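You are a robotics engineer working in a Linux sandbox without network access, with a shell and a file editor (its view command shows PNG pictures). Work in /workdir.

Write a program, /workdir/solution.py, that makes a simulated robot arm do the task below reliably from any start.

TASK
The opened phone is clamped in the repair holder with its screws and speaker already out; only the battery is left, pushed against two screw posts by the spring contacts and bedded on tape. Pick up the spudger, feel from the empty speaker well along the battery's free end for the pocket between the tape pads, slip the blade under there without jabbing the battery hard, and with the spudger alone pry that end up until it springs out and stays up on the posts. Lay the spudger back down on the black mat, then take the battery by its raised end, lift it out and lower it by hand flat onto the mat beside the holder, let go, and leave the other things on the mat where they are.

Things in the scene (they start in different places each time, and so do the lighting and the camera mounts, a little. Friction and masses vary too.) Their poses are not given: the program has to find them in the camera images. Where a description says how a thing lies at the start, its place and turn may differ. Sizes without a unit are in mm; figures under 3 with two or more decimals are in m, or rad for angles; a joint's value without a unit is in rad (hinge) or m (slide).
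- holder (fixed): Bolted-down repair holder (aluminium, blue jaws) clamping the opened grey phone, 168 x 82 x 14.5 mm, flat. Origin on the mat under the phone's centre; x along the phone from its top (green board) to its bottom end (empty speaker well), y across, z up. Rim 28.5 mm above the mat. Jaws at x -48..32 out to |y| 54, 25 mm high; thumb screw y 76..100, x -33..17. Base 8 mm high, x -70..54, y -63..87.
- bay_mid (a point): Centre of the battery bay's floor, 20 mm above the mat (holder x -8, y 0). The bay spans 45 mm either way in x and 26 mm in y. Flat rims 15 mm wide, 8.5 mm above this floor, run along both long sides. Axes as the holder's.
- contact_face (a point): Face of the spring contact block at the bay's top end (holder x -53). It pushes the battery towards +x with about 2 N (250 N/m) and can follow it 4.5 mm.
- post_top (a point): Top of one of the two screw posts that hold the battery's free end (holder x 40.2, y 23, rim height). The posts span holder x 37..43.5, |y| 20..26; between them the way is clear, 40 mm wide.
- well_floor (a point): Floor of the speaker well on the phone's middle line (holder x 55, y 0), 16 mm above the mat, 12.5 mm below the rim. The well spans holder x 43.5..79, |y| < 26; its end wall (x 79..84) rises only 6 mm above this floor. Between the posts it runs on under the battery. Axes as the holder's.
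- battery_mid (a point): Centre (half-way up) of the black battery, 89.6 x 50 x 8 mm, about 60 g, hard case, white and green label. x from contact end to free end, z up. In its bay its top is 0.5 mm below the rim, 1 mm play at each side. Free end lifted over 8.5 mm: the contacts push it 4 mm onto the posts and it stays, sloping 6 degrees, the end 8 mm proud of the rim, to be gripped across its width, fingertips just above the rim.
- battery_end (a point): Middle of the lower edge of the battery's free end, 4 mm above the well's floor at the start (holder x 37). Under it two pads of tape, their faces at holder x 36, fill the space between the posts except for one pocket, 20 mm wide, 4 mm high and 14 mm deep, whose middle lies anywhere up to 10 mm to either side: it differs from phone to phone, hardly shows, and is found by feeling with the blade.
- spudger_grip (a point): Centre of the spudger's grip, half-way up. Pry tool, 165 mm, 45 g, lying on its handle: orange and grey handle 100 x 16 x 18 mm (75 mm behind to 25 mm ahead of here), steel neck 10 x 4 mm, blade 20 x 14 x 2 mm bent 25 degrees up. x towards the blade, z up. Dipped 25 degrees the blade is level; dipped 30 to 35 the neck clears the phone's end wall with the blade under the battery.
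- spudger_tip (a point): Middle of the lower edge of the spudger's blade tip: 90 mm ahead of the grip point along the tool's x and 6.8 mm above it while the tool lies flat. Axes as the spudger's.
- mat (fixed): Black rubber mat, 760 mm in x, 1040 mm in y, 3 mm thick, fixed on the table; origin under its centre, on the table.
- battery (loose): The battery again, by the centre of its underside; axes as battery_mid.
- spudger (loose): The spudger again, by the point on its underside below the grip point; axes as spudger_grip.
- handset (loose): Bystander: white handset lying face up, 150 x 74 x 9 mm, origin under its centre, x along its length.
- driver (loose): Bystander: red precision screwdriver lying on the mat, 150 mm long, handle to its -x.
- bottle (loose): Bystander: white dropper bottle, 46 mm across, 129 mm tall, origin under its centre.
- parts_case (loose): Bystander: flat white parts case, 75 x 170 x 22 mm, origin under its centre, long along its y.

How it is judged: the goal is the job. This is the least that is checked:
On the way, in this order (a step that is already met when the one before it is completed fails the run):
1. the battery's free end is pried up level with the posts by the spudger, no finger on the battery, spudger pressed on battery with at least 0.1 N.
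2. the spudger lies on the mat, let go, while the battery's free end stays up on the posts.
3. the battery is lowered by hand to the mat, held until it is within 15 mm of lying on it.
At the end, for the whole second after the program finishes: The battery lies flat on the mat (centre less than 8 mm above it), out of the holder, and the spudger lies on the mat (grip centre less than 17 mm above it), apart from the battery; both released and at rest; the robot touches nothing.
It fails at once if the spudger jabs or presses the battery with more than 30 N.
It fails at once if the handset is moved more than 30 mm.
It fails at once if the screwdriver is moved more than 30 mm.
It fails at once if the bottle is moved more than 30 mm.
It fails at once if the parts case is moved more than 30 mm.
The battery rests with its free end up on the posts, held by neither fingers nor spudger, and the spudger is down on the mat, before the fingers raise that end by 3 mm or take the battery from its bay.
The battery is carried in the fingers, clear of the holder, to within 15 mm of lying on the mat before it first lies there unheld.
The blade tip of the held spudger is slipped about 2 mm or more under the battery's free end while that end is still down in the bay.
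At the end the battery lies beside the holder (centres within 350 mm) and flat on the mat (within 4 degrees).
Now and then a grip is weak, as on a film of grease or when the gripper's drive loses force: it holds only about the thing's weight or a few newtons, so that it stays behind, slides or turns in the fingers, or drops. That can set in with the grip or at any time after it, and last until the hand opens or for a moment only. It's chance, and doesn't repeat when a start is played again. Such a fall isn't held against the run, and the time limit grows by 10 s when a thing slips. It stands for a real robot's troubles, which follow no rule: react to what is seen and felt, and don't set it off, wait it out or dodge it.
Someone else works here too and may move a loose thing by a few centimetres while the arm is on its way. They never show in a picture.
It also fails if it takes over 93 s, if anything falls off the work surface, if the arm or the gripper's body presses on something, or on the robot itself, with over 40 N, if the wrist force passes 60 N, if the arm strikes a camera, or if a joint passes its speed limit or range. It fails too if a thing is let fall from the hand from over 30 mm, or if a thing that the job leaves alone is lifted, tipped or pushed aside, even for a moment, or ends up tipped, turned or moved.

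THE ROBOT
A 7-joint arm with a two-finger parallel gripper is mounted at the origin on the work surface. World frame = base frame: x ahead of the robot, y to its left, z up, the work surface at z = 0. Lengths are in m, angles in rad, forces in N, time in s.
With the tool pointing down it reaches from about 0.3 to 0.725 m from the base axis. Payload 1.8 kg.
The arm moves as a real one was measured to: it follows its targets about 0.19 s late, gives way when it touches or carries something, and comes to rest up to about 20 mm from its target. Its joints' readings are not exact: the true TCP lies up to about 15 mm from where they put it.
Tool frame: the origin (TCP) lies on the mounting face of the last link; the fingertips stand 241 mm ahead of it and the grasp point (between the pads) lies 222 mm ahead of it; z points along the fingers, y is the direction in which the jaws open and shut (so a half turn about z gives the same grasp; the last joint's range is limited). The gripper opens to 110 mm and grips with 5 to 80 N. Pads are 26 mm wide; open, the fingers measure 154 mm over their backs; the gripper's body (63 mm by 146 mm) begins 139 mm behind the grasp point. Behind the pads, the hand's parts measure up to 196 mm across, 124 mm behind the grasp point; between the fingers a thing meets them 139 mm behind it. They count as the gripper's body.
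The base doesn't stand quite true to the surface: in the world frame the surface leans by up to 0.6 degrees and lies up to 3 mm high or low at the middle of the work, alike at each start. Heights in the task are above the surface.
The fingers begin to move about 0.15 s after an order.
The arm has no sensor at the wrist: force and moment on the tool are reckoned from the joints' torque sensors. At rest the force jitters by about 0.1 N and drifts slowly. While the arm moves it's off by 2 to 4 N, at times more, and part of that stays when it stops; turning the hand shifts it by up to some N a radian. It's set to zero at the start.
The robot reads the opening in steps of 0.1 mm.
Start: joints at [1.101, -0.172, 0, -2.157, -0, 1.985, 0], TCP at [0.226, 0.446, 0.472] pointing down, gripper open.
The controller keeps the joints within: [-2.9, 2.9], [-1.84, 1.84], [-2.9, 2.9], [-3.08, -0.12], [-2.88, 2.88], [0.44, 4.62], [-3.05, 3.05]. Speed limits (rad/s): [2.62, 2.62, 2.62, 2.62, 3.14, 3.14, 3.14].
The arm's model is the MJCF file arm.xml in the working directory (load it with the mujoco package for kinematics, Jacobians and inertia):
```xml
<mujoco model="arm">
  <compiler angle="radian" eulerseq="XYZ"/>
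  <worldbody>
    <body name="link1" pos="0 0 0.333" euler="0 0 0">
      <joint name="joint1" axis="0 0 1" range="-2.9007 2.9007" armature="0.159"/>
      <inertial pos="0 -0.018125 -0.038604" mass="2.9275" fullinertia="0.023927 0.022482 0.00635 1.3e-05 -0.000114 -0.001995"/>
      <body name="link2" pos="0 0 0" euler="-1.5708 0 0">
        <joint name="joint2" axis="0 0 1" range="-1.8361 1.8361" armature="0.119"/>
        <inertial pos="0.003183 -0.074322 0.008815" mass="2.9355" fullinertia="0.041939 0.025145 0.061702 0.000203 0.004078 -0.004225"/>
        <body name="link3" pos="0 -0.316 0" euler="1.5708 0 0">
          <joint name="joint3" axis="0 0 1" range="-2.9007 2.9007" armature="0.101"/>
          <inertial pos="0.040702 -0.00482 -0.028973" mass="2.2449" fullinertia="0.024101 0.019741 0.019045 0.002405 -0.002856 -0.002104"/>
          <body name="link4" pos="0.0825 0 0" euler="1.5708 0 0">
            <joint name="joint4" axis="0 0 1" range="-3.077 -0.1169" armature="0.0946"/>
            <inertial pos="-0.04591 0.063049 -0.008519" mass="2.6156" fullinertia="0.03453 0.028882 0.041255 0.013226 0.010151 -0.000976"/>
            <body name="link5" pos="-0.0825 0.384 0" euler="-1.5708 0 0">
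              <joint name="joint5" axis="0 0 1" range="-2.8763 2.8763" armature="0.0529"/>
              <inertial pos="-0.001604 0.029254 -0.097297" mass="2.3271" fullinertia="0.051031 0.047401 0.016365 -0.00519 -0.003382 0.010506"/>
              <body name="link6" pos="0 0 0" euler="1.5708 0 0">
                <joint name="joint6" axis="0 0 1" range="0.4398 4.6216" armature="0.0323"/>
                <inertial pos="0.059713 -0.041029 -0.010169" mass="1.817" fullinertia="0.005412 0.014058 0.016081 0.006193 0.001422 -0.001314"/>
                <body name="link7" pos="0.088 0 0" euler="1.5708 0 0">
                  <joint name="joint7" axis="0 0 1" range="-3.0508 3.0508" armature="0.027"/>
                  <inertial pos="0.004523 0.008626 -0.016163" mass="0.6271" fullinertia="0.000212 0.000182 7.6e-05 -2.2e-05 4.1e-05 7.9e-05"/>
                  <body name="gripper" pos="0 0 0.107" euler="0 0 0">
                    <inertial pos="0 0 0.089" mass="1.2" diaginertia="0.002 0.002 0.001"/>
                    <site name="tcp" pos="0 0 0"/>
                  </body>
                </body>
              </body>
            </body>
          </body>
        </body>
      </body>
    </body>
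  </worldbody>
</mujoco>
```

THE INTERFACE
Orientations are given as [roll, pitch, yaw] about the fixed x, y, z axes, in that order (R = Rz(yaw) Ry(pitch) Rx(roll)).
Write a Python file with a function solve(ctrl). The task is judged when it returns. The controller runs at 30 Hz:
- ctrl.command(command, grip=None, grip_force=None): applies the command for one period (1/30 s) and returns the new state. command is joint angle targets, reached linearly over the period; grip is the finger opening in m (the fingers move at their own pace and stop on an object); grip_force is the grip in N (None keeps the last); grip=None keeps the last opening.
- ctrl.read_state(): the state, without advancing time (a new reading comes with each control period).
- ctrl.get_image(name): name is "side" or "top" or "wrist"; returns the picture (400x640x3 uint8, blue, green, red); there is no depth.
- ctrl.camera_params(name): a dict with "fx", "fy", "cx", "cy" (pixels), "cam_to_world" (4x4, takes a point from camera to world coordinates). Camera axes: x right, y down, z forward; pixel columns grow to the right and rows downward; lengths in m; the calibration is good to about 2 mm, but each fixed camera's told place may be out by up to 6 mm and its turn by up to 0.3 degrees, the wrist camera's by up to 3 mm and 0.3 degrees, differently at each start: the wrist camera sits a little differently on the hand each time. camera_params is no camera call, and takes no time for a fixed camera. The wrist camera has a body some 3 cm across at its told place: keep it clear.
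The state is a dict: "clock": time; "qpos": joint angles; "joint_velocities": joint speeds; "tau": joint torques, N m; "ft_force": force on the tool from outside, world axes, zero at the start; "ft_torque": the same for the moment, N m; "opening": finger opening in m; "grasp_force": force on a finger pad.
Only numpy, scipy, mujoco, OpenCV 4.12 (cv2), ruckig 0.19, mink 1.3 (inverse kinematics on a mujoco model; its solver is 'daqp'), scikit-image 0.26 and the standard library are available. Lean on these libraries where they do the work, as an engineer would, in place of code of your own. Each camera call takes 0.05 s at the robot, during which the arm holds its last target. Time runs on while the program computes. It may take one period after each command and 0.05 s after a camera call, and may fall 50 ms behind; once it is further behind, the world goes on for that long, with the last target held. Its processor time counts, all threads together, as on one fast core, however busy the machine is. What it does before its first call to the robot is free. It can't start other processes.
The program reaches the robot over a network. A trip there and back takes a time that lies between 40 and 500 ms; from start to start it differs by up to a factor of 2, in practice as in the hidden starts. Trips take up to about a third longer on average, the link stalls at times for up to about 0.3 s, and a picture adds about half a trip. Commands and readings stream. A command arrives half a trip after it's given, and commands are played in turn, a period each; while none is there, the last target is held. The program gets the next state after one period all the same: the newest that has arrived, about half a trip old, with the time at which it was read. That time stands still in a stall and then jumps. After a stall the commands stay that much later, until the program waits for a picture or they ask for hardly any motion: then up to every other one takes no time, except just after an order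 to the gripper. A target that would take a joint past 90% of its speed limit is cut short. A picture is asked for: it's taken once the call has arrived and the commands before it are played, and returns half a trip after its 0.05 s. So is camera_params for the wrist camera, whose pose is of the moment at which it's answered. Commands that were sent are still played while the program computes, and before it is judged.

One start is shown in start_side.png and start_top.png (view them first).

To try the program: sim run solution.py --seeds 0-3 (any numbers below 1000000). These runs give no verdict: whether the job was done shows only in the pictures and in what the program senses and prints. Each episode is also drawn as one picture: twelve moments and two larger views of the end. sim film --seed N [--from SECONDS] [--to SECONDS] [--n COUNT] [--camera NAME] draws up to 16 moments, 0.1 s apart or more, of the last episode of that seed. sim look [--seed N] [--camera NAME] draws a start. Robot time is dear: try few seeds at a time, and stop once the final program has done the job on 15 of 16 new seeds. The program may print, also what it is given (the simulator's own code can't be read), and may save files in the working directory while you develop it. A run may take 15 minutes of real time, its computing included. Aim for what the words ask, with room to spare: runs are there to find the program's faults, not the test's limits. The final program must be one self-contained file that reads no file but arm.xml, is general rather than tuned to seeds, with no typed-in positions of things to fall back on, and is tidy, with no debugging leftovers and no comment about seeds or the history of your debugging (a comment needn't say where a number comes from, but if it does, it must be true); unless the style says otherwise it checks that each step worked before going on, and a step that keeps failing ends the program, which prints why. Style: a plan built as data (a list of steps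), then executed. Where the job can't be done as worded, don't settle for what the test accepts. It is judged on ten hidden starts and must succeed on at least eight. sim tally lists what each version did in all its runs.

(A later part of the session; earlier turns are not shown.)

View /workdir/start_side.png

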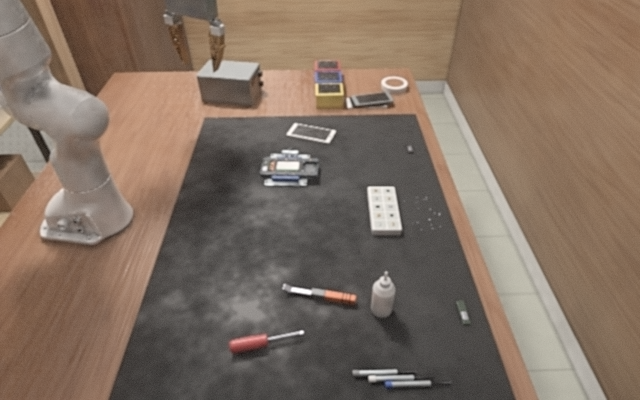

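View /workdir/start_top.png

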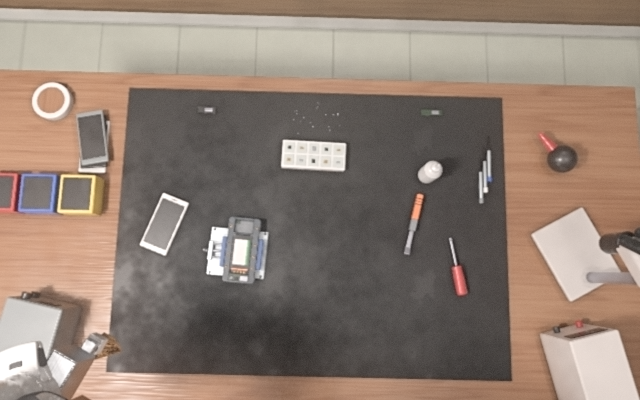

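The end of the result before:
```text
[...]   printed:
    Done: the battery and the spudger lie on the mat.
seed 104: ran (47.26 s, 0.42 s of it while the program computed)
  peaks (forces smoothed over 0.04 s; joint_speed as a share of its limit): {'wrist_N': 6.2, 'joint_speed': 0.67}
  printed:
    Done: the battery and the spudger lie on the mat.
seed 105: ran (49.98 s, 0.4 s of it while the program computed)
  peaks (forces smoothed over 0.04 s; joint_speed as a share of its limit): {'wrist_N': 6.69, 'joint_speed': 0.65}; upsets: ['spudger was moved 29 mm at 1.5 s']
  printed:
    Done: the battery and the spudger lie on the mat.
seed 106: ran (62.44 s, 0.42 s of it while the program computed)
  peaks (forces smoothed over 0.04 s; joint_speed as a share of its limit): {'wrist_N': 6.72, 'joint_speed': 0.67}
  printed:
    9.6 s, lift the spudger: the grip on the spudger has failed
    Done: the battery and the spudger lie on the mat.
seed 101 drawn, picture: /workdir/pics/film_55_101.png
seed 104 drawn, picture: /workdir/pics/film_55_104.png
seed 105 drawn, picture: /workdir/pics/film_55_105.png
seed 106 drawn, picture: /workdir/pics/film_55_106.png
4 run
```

```bash
cd /workdir; sim run solution.py --seeds 107-111 | grep -v drawn | sed 's/(forces smoothed.*limit)//'
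cat > mont.py <<'E'
import sys,glob,cv2,numpy as np,os
rows=[]
for s in sys.argv[1:]:
    f=max(glob.glob(f'pics/film_*_{s}.png'),key=os.path.getmtime);im=cv2.imread(f)
    r=np.hstack([cv2.resize(im[:225,:300],(400,300)),cv2.resize(im[450:675,900:],(400,300)),cv2.resize(im[675:],(800,300),interpolation=cv2.INTER_AREA)])
    cv2.putText(r,s,(5,290),0,.9,(0,255,255),2);rows.append(r)
cv2.imwrite('m.png',np.vstack(rows))
E
python mont.py 104 105 106 107; cp m.png m0.png; python mont.py 108 109 110 111
```

View /workdir/m0.png

View /workdir/m.png

```text
seed 107: ran (66.18 s, 0.48 s of it while the program computed)
  peaks : {'wrist_N': 9.77, 'joint_speed': 0.66}
  printed:
    8.3 s, lift the spudger: the grip on the spudger has failed
    Done: the battery and the spudger lie on the mat.
seed 108: ran (46.01 s, 0.33 s of it while the program computed)
  peaks : {'wrist_N': 5.5, 'joint_speed': 0.64}; upsets: ['spudger was moved 27 mm at 1.8 s']
  printed:
    Done: the battery and the spudger lie on the mat.
seed 109: ran (53.97 s, 0.29 s of it while the program computed)
  peaks : {'wrist_N': 6.2, 'joint_speed': 0.67}
  printed:
    Done: the battery and the spudger lie on the mat.
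seed 110: ran (51.35 s, 0.25 s of it while the program computed)
  peaks : {'wrist_N': 6.58, 'joint_speed': 0.65}
  printed:
    6.8 s: weak grip, 8 N of 80 N
    42.0 s: weak grip, 5 N of 30 N
    Done: the battery and the spudger lie on the mat.
seed 111: ran (45.12 s, 0.23 s of it while the program computed)
  peaks : {'wrist_N': 5.01, 'joint_speed': 0.64}
  printed:
    36.0 s: weak grip, 5 N of 30 N
    Done: the battery and the spudger lie on the mat.
5 run
```

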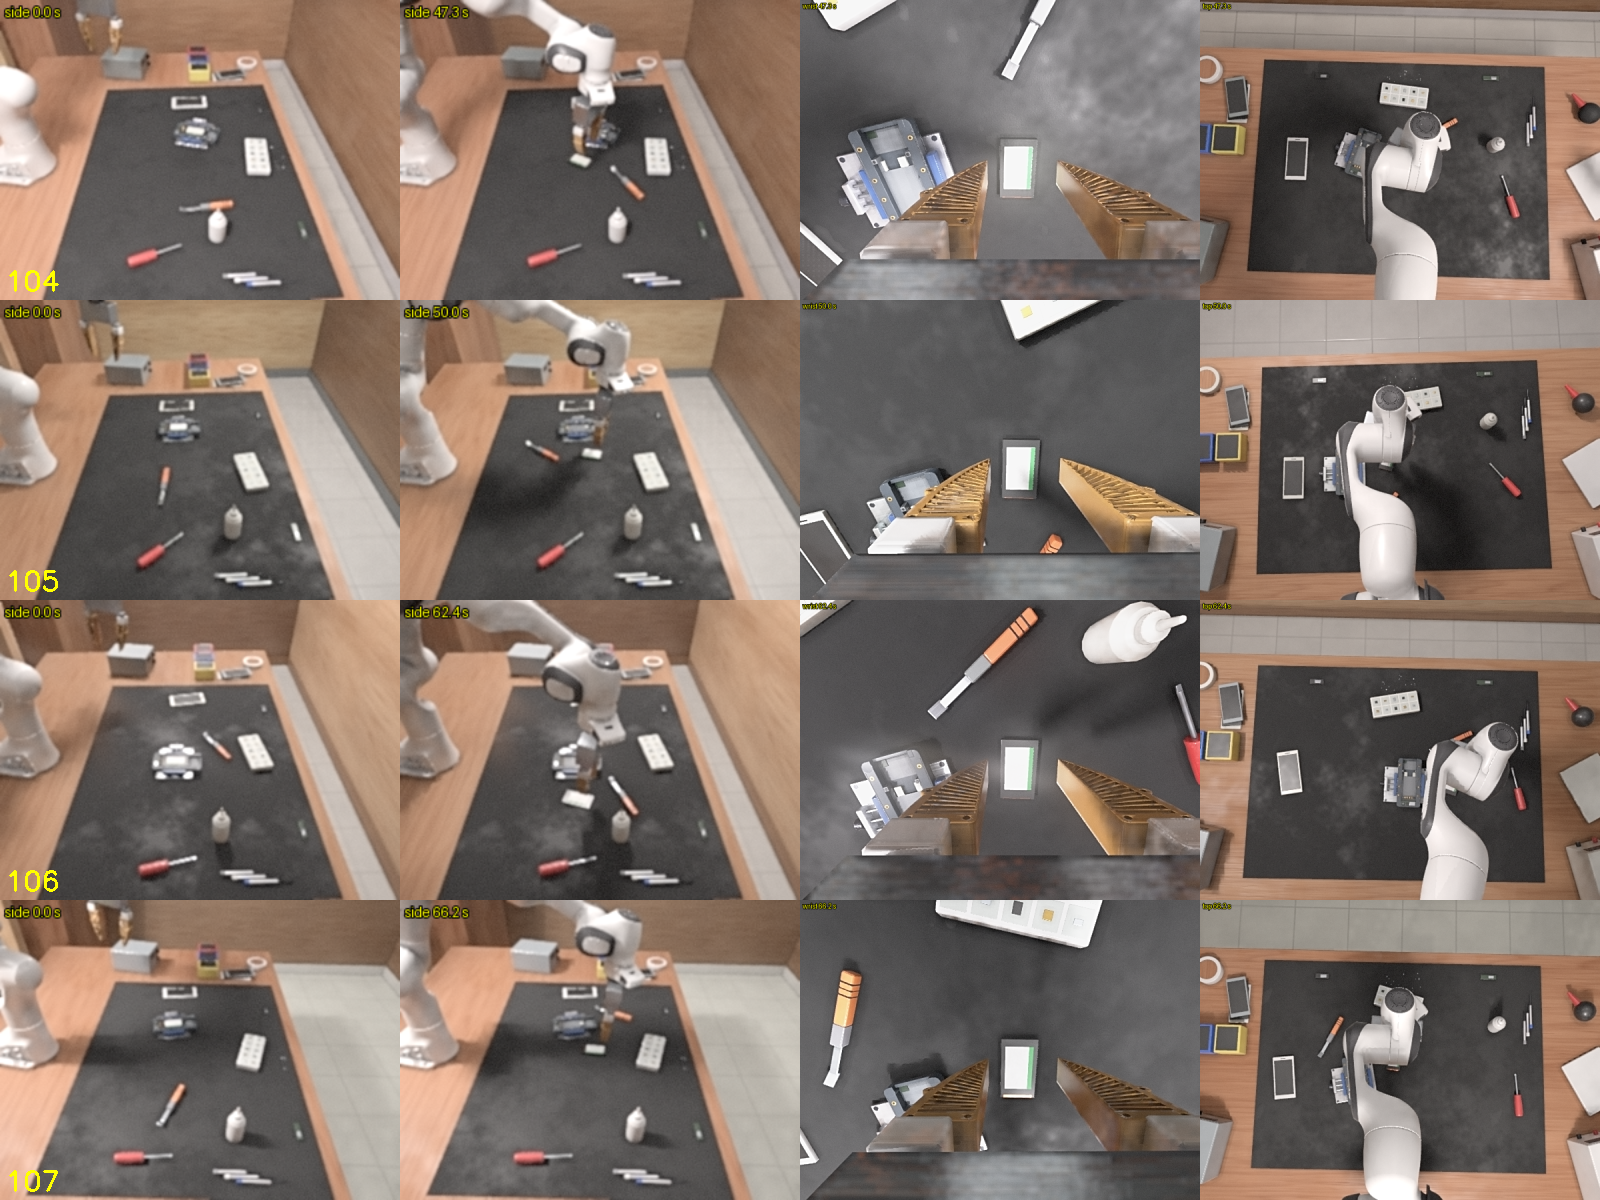

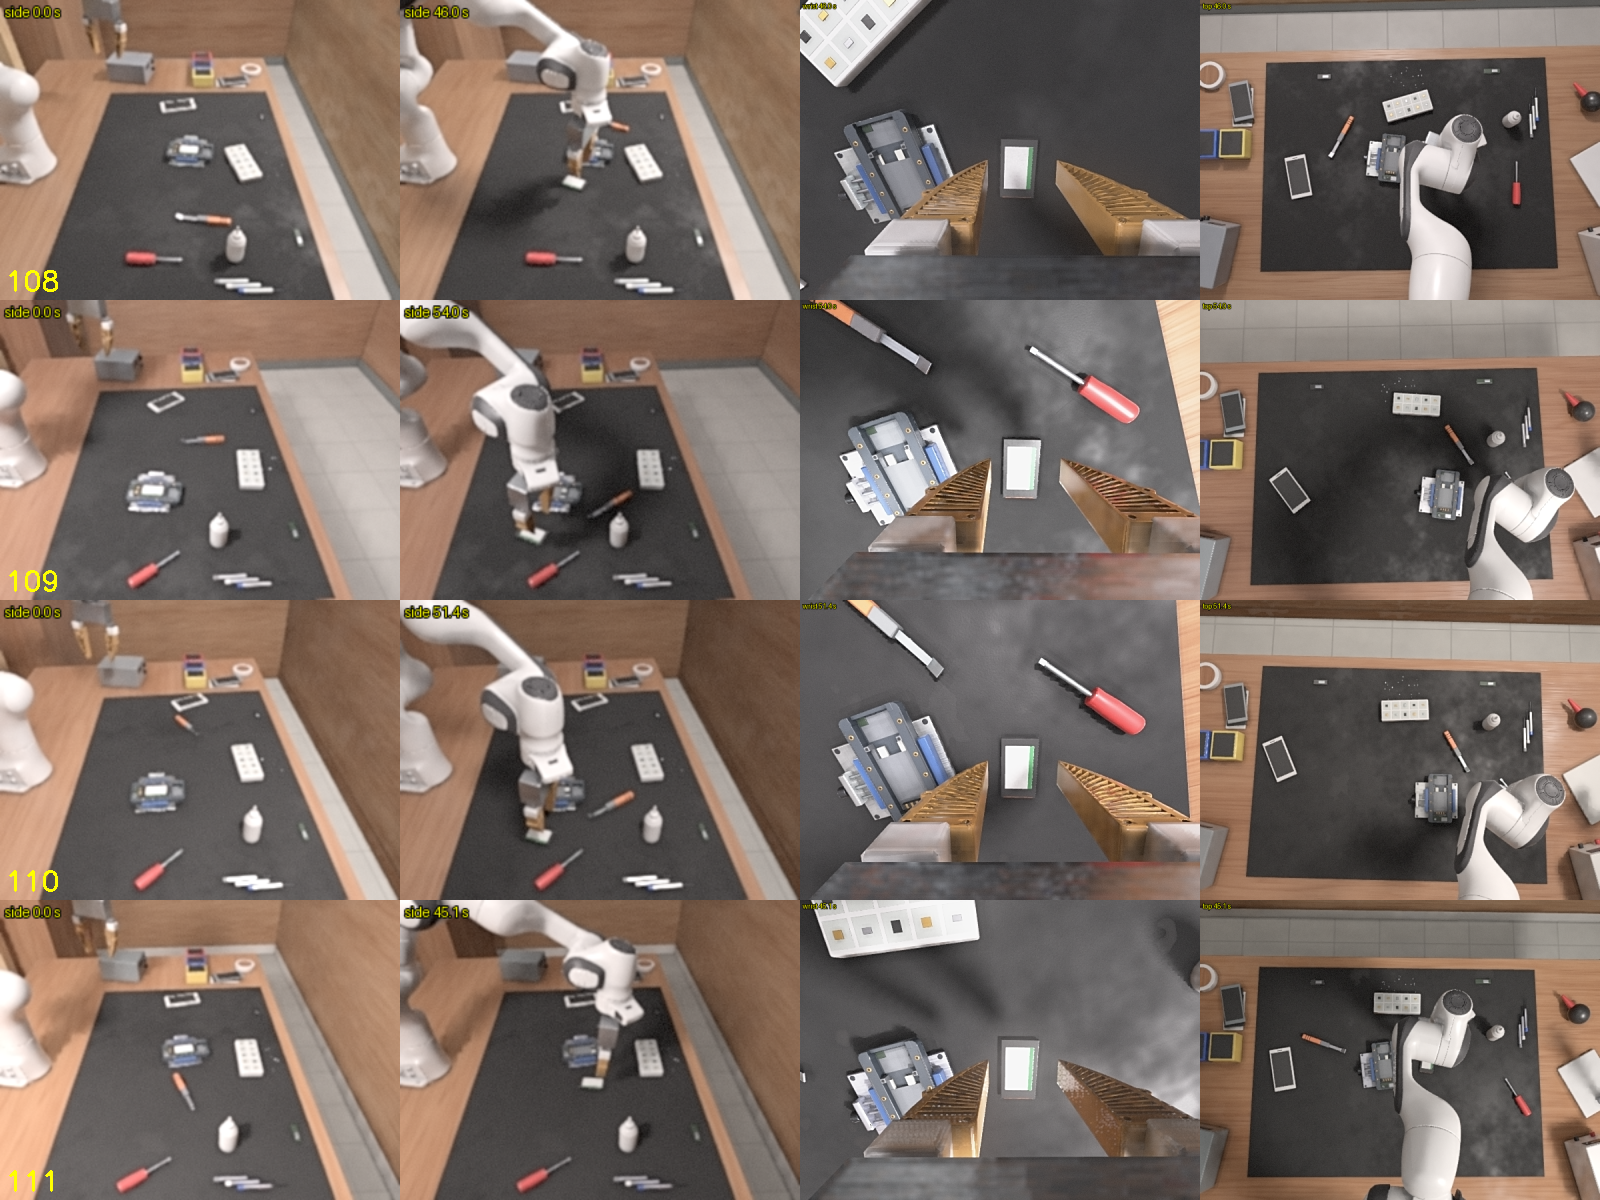

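```bash
cd /workdir; md5sum solution.py; sim tally | tail -3; sim run solution.py --seeds 112-115 | grep -v drawn | sed 's/(forces smoothed.*limit)//'; python mont.py 112 113 114 115
```

```text
b13ea85c7c9ea21769d5e75be763c27b  solution.py
version 6, dev.py: 34 runs, on seeds 5-11,20-31,101,103; peak wrist force 64 N, highest fall 45 mm, largest shift of a thing to be left alone 0 mm
version 7, solution.py: 4 runs, on seeds 100-103; peak wrist force 11 N, highest fall 1 mm, largest shift of a thing to be left alone 0 mm
version 8, solution.py as it stands: 9 runs, on seeds 101,104-111; peak wrist force 10 N, highest fall 1 mm, largest shift of a thing to be left alone 0 mm
seed 112: ran (44.83 s, 0.38 s of it while the program computed)
  peaks : {'wrist_N': 6.99, 'joint_speed': 0.67}
  printed:
    Done: the battery and the spudger lie on the mat.
seed 113: ran (46.02 s, 0.29 s of it while the program computed)
  peaks : {'wrist_N': 5.78, 'joint_speed': 0.65}
  printed:
    36.6 s: weak grip, 4 N of 30 N
    Done: the battery and the spudger lie on the mat.
seed 114: ran (43.14 s, 0.32 s of it while the program computed)
  peaks : {'wrist_N': 8.0, 'joint_speed': 0.66}
  printed:
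    Done: the battery and the spudger lie on the mat.
seed 115: ran (54.83 s, 0.39 s of it while the program computed)
  peaks : {'wrist_N': 6.67, 'joint_speed': 0.63}
  printed:
    37.8 s, lift the battery: the grip on the battery has failed
    Done: the battery and the spudger lie on the mat.
4 run
```

```bash
cd /workdir; cp m.png m0.png; sim run solution.py --seeds 116-119 | grep -v drawn | sed 's/(forces smoothed.*limit)//'; python mont.py 116 117 118 119; sim tally | tail -1
```

View /workdir/m0.png

View /workdir/m.png

```text
seed 116: ran (50.61 s, 0.42 s of it while the program computed)
  peaks : {'wrist_N': 5.61, 'joint_speed': 0.62}
  printed:
    Done: the battery and the spudger lie on the mat.
seed 117: ran (59.08 s, 0.46 s of it while the program computed)
  peaks : {'wrist_N': 6.9, 'joint_speed': 0.64}; upsets: ['spudger was moved 29 mm at 1.7 s']
  printed:
    41.4 s, lift the battery: the grip on the battery has failed
    Done: the battery and the spudger lie on the mat.
seed 118: ran (48.81 s, 0.33 s of it while the program computed)
  peaks : {'wrist_N': 6.39, 'joint_speed': 0.65}; upsets: ['spudger was moved 15 mm at 1.0 s']
  printed:
    Done: the battery and the spudger lie on the mat.
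seed 119: ran (49.43 s, 0.35 s of it while the program computed)
  peaks : {'wrist_N': 5.86, 'joint_speed': 0.67}; upsets: ['spudger was moved 27 mm at 1.8 s']
  printed:
    Done: the battery and the spudger lie on the mat.
4 run
version 8, solution.py as it stands: 17 runs, on seeds 101,104-119; peak wrist force 10 N, highest fall 1 mm, largest shift of a thing to be left alone 0 mm
```

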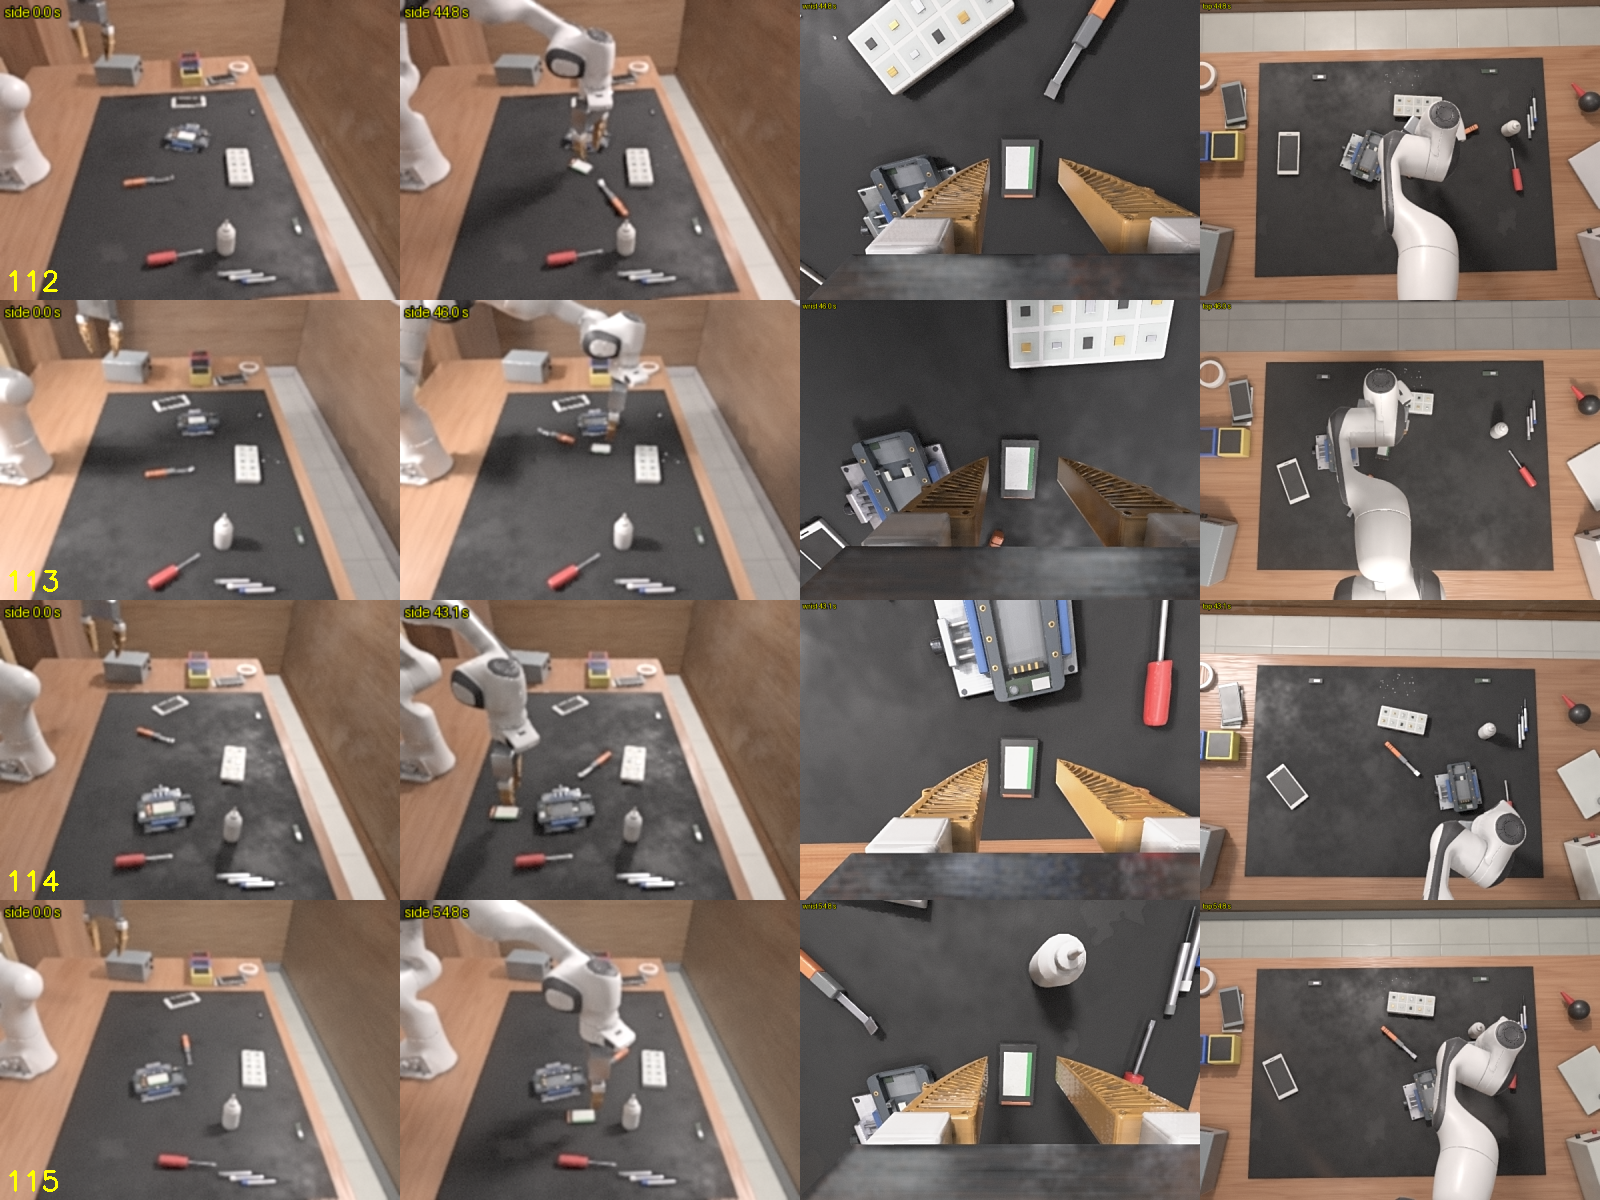

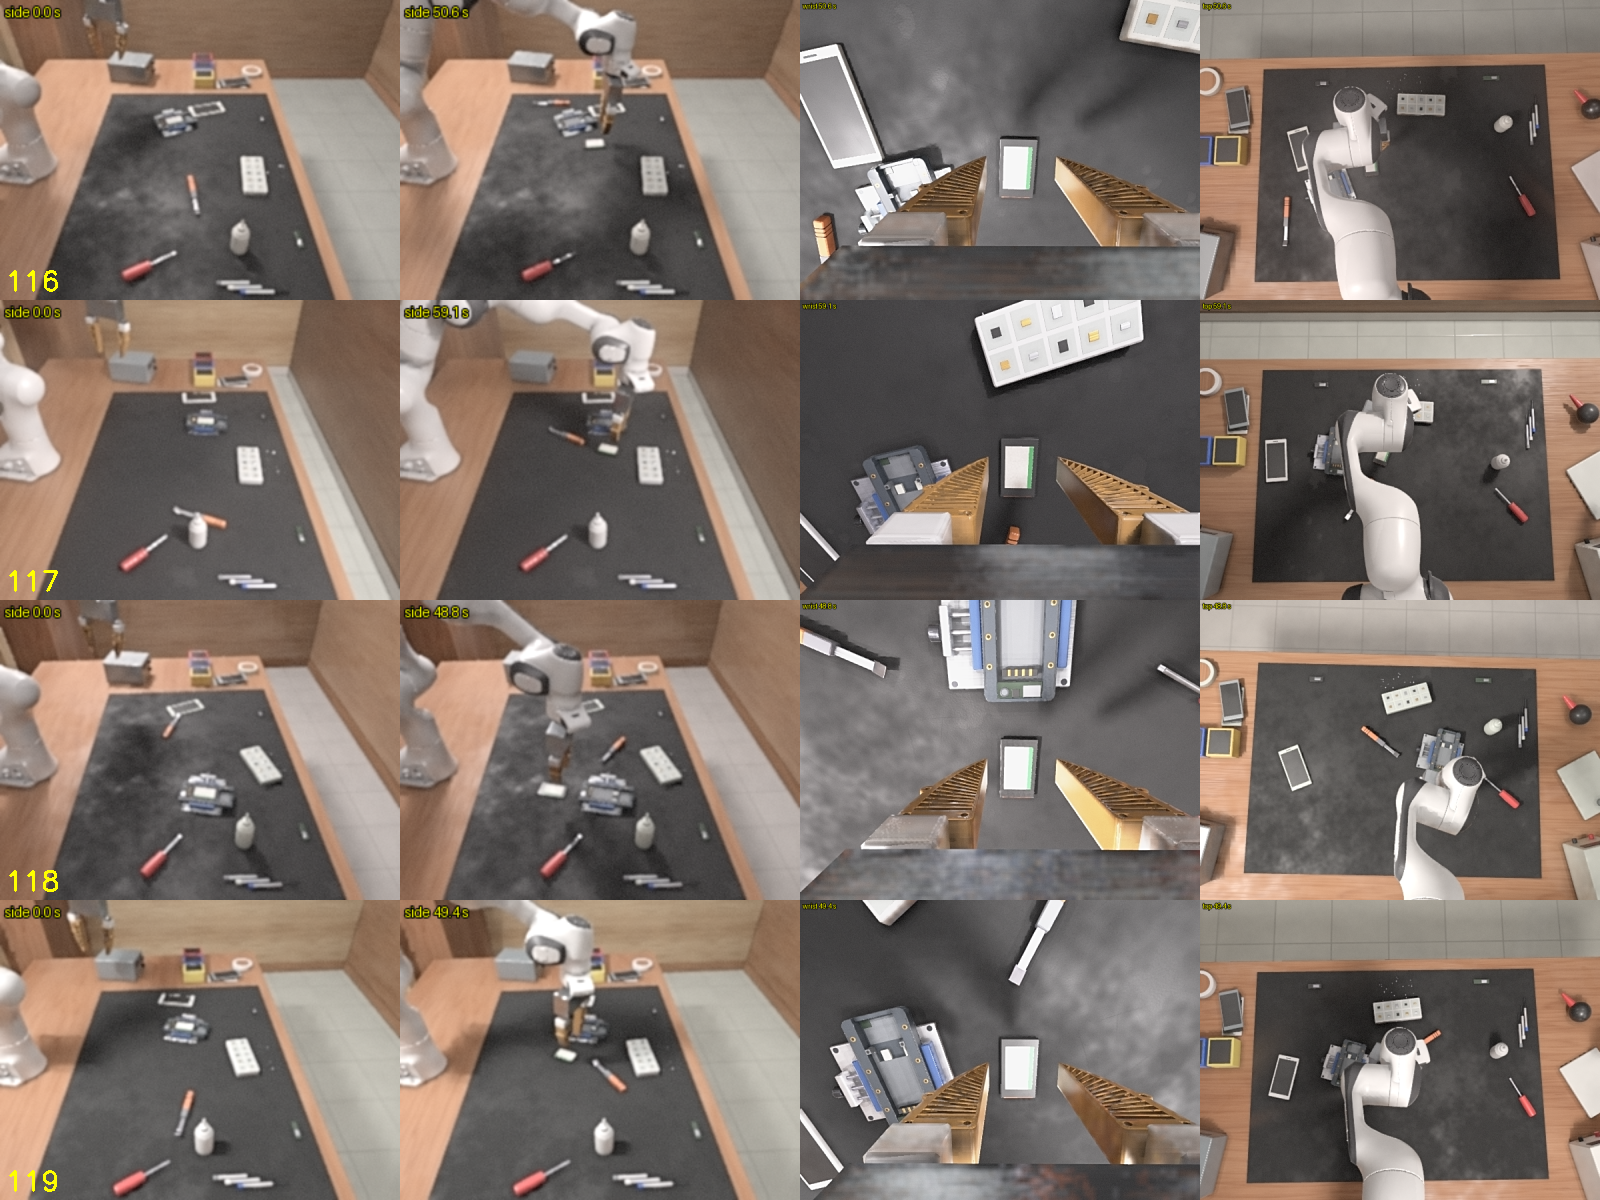

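```bash
cd /workdir; md5sum solution.py; grep -n -i -e seed -e debug -e todo -e 'open(' -e pickle -e imwrite -e from_file -e 'print(' solution.py; awk 'length>120' solution.py | wc -l
```

```text
b13ea85c7c9ea21769d5e75be763c27b  solution.py
148:        spec = mujoco.MjSpec.from_file("arm.xml")
796:            print(f"{arm.state['clock']:.1f} s: weak grip, {arm.state['grasp_force']:.0f} N of {force} N")
1195:            print(f"{job.arm.state['clock']:.1f} s, {step.name}: {failure}")
1201:                print(f"Giving up at '{step.name}': {reason}")
1204:    print("Done: the battery and the spudger lie on the mat.")
0
```

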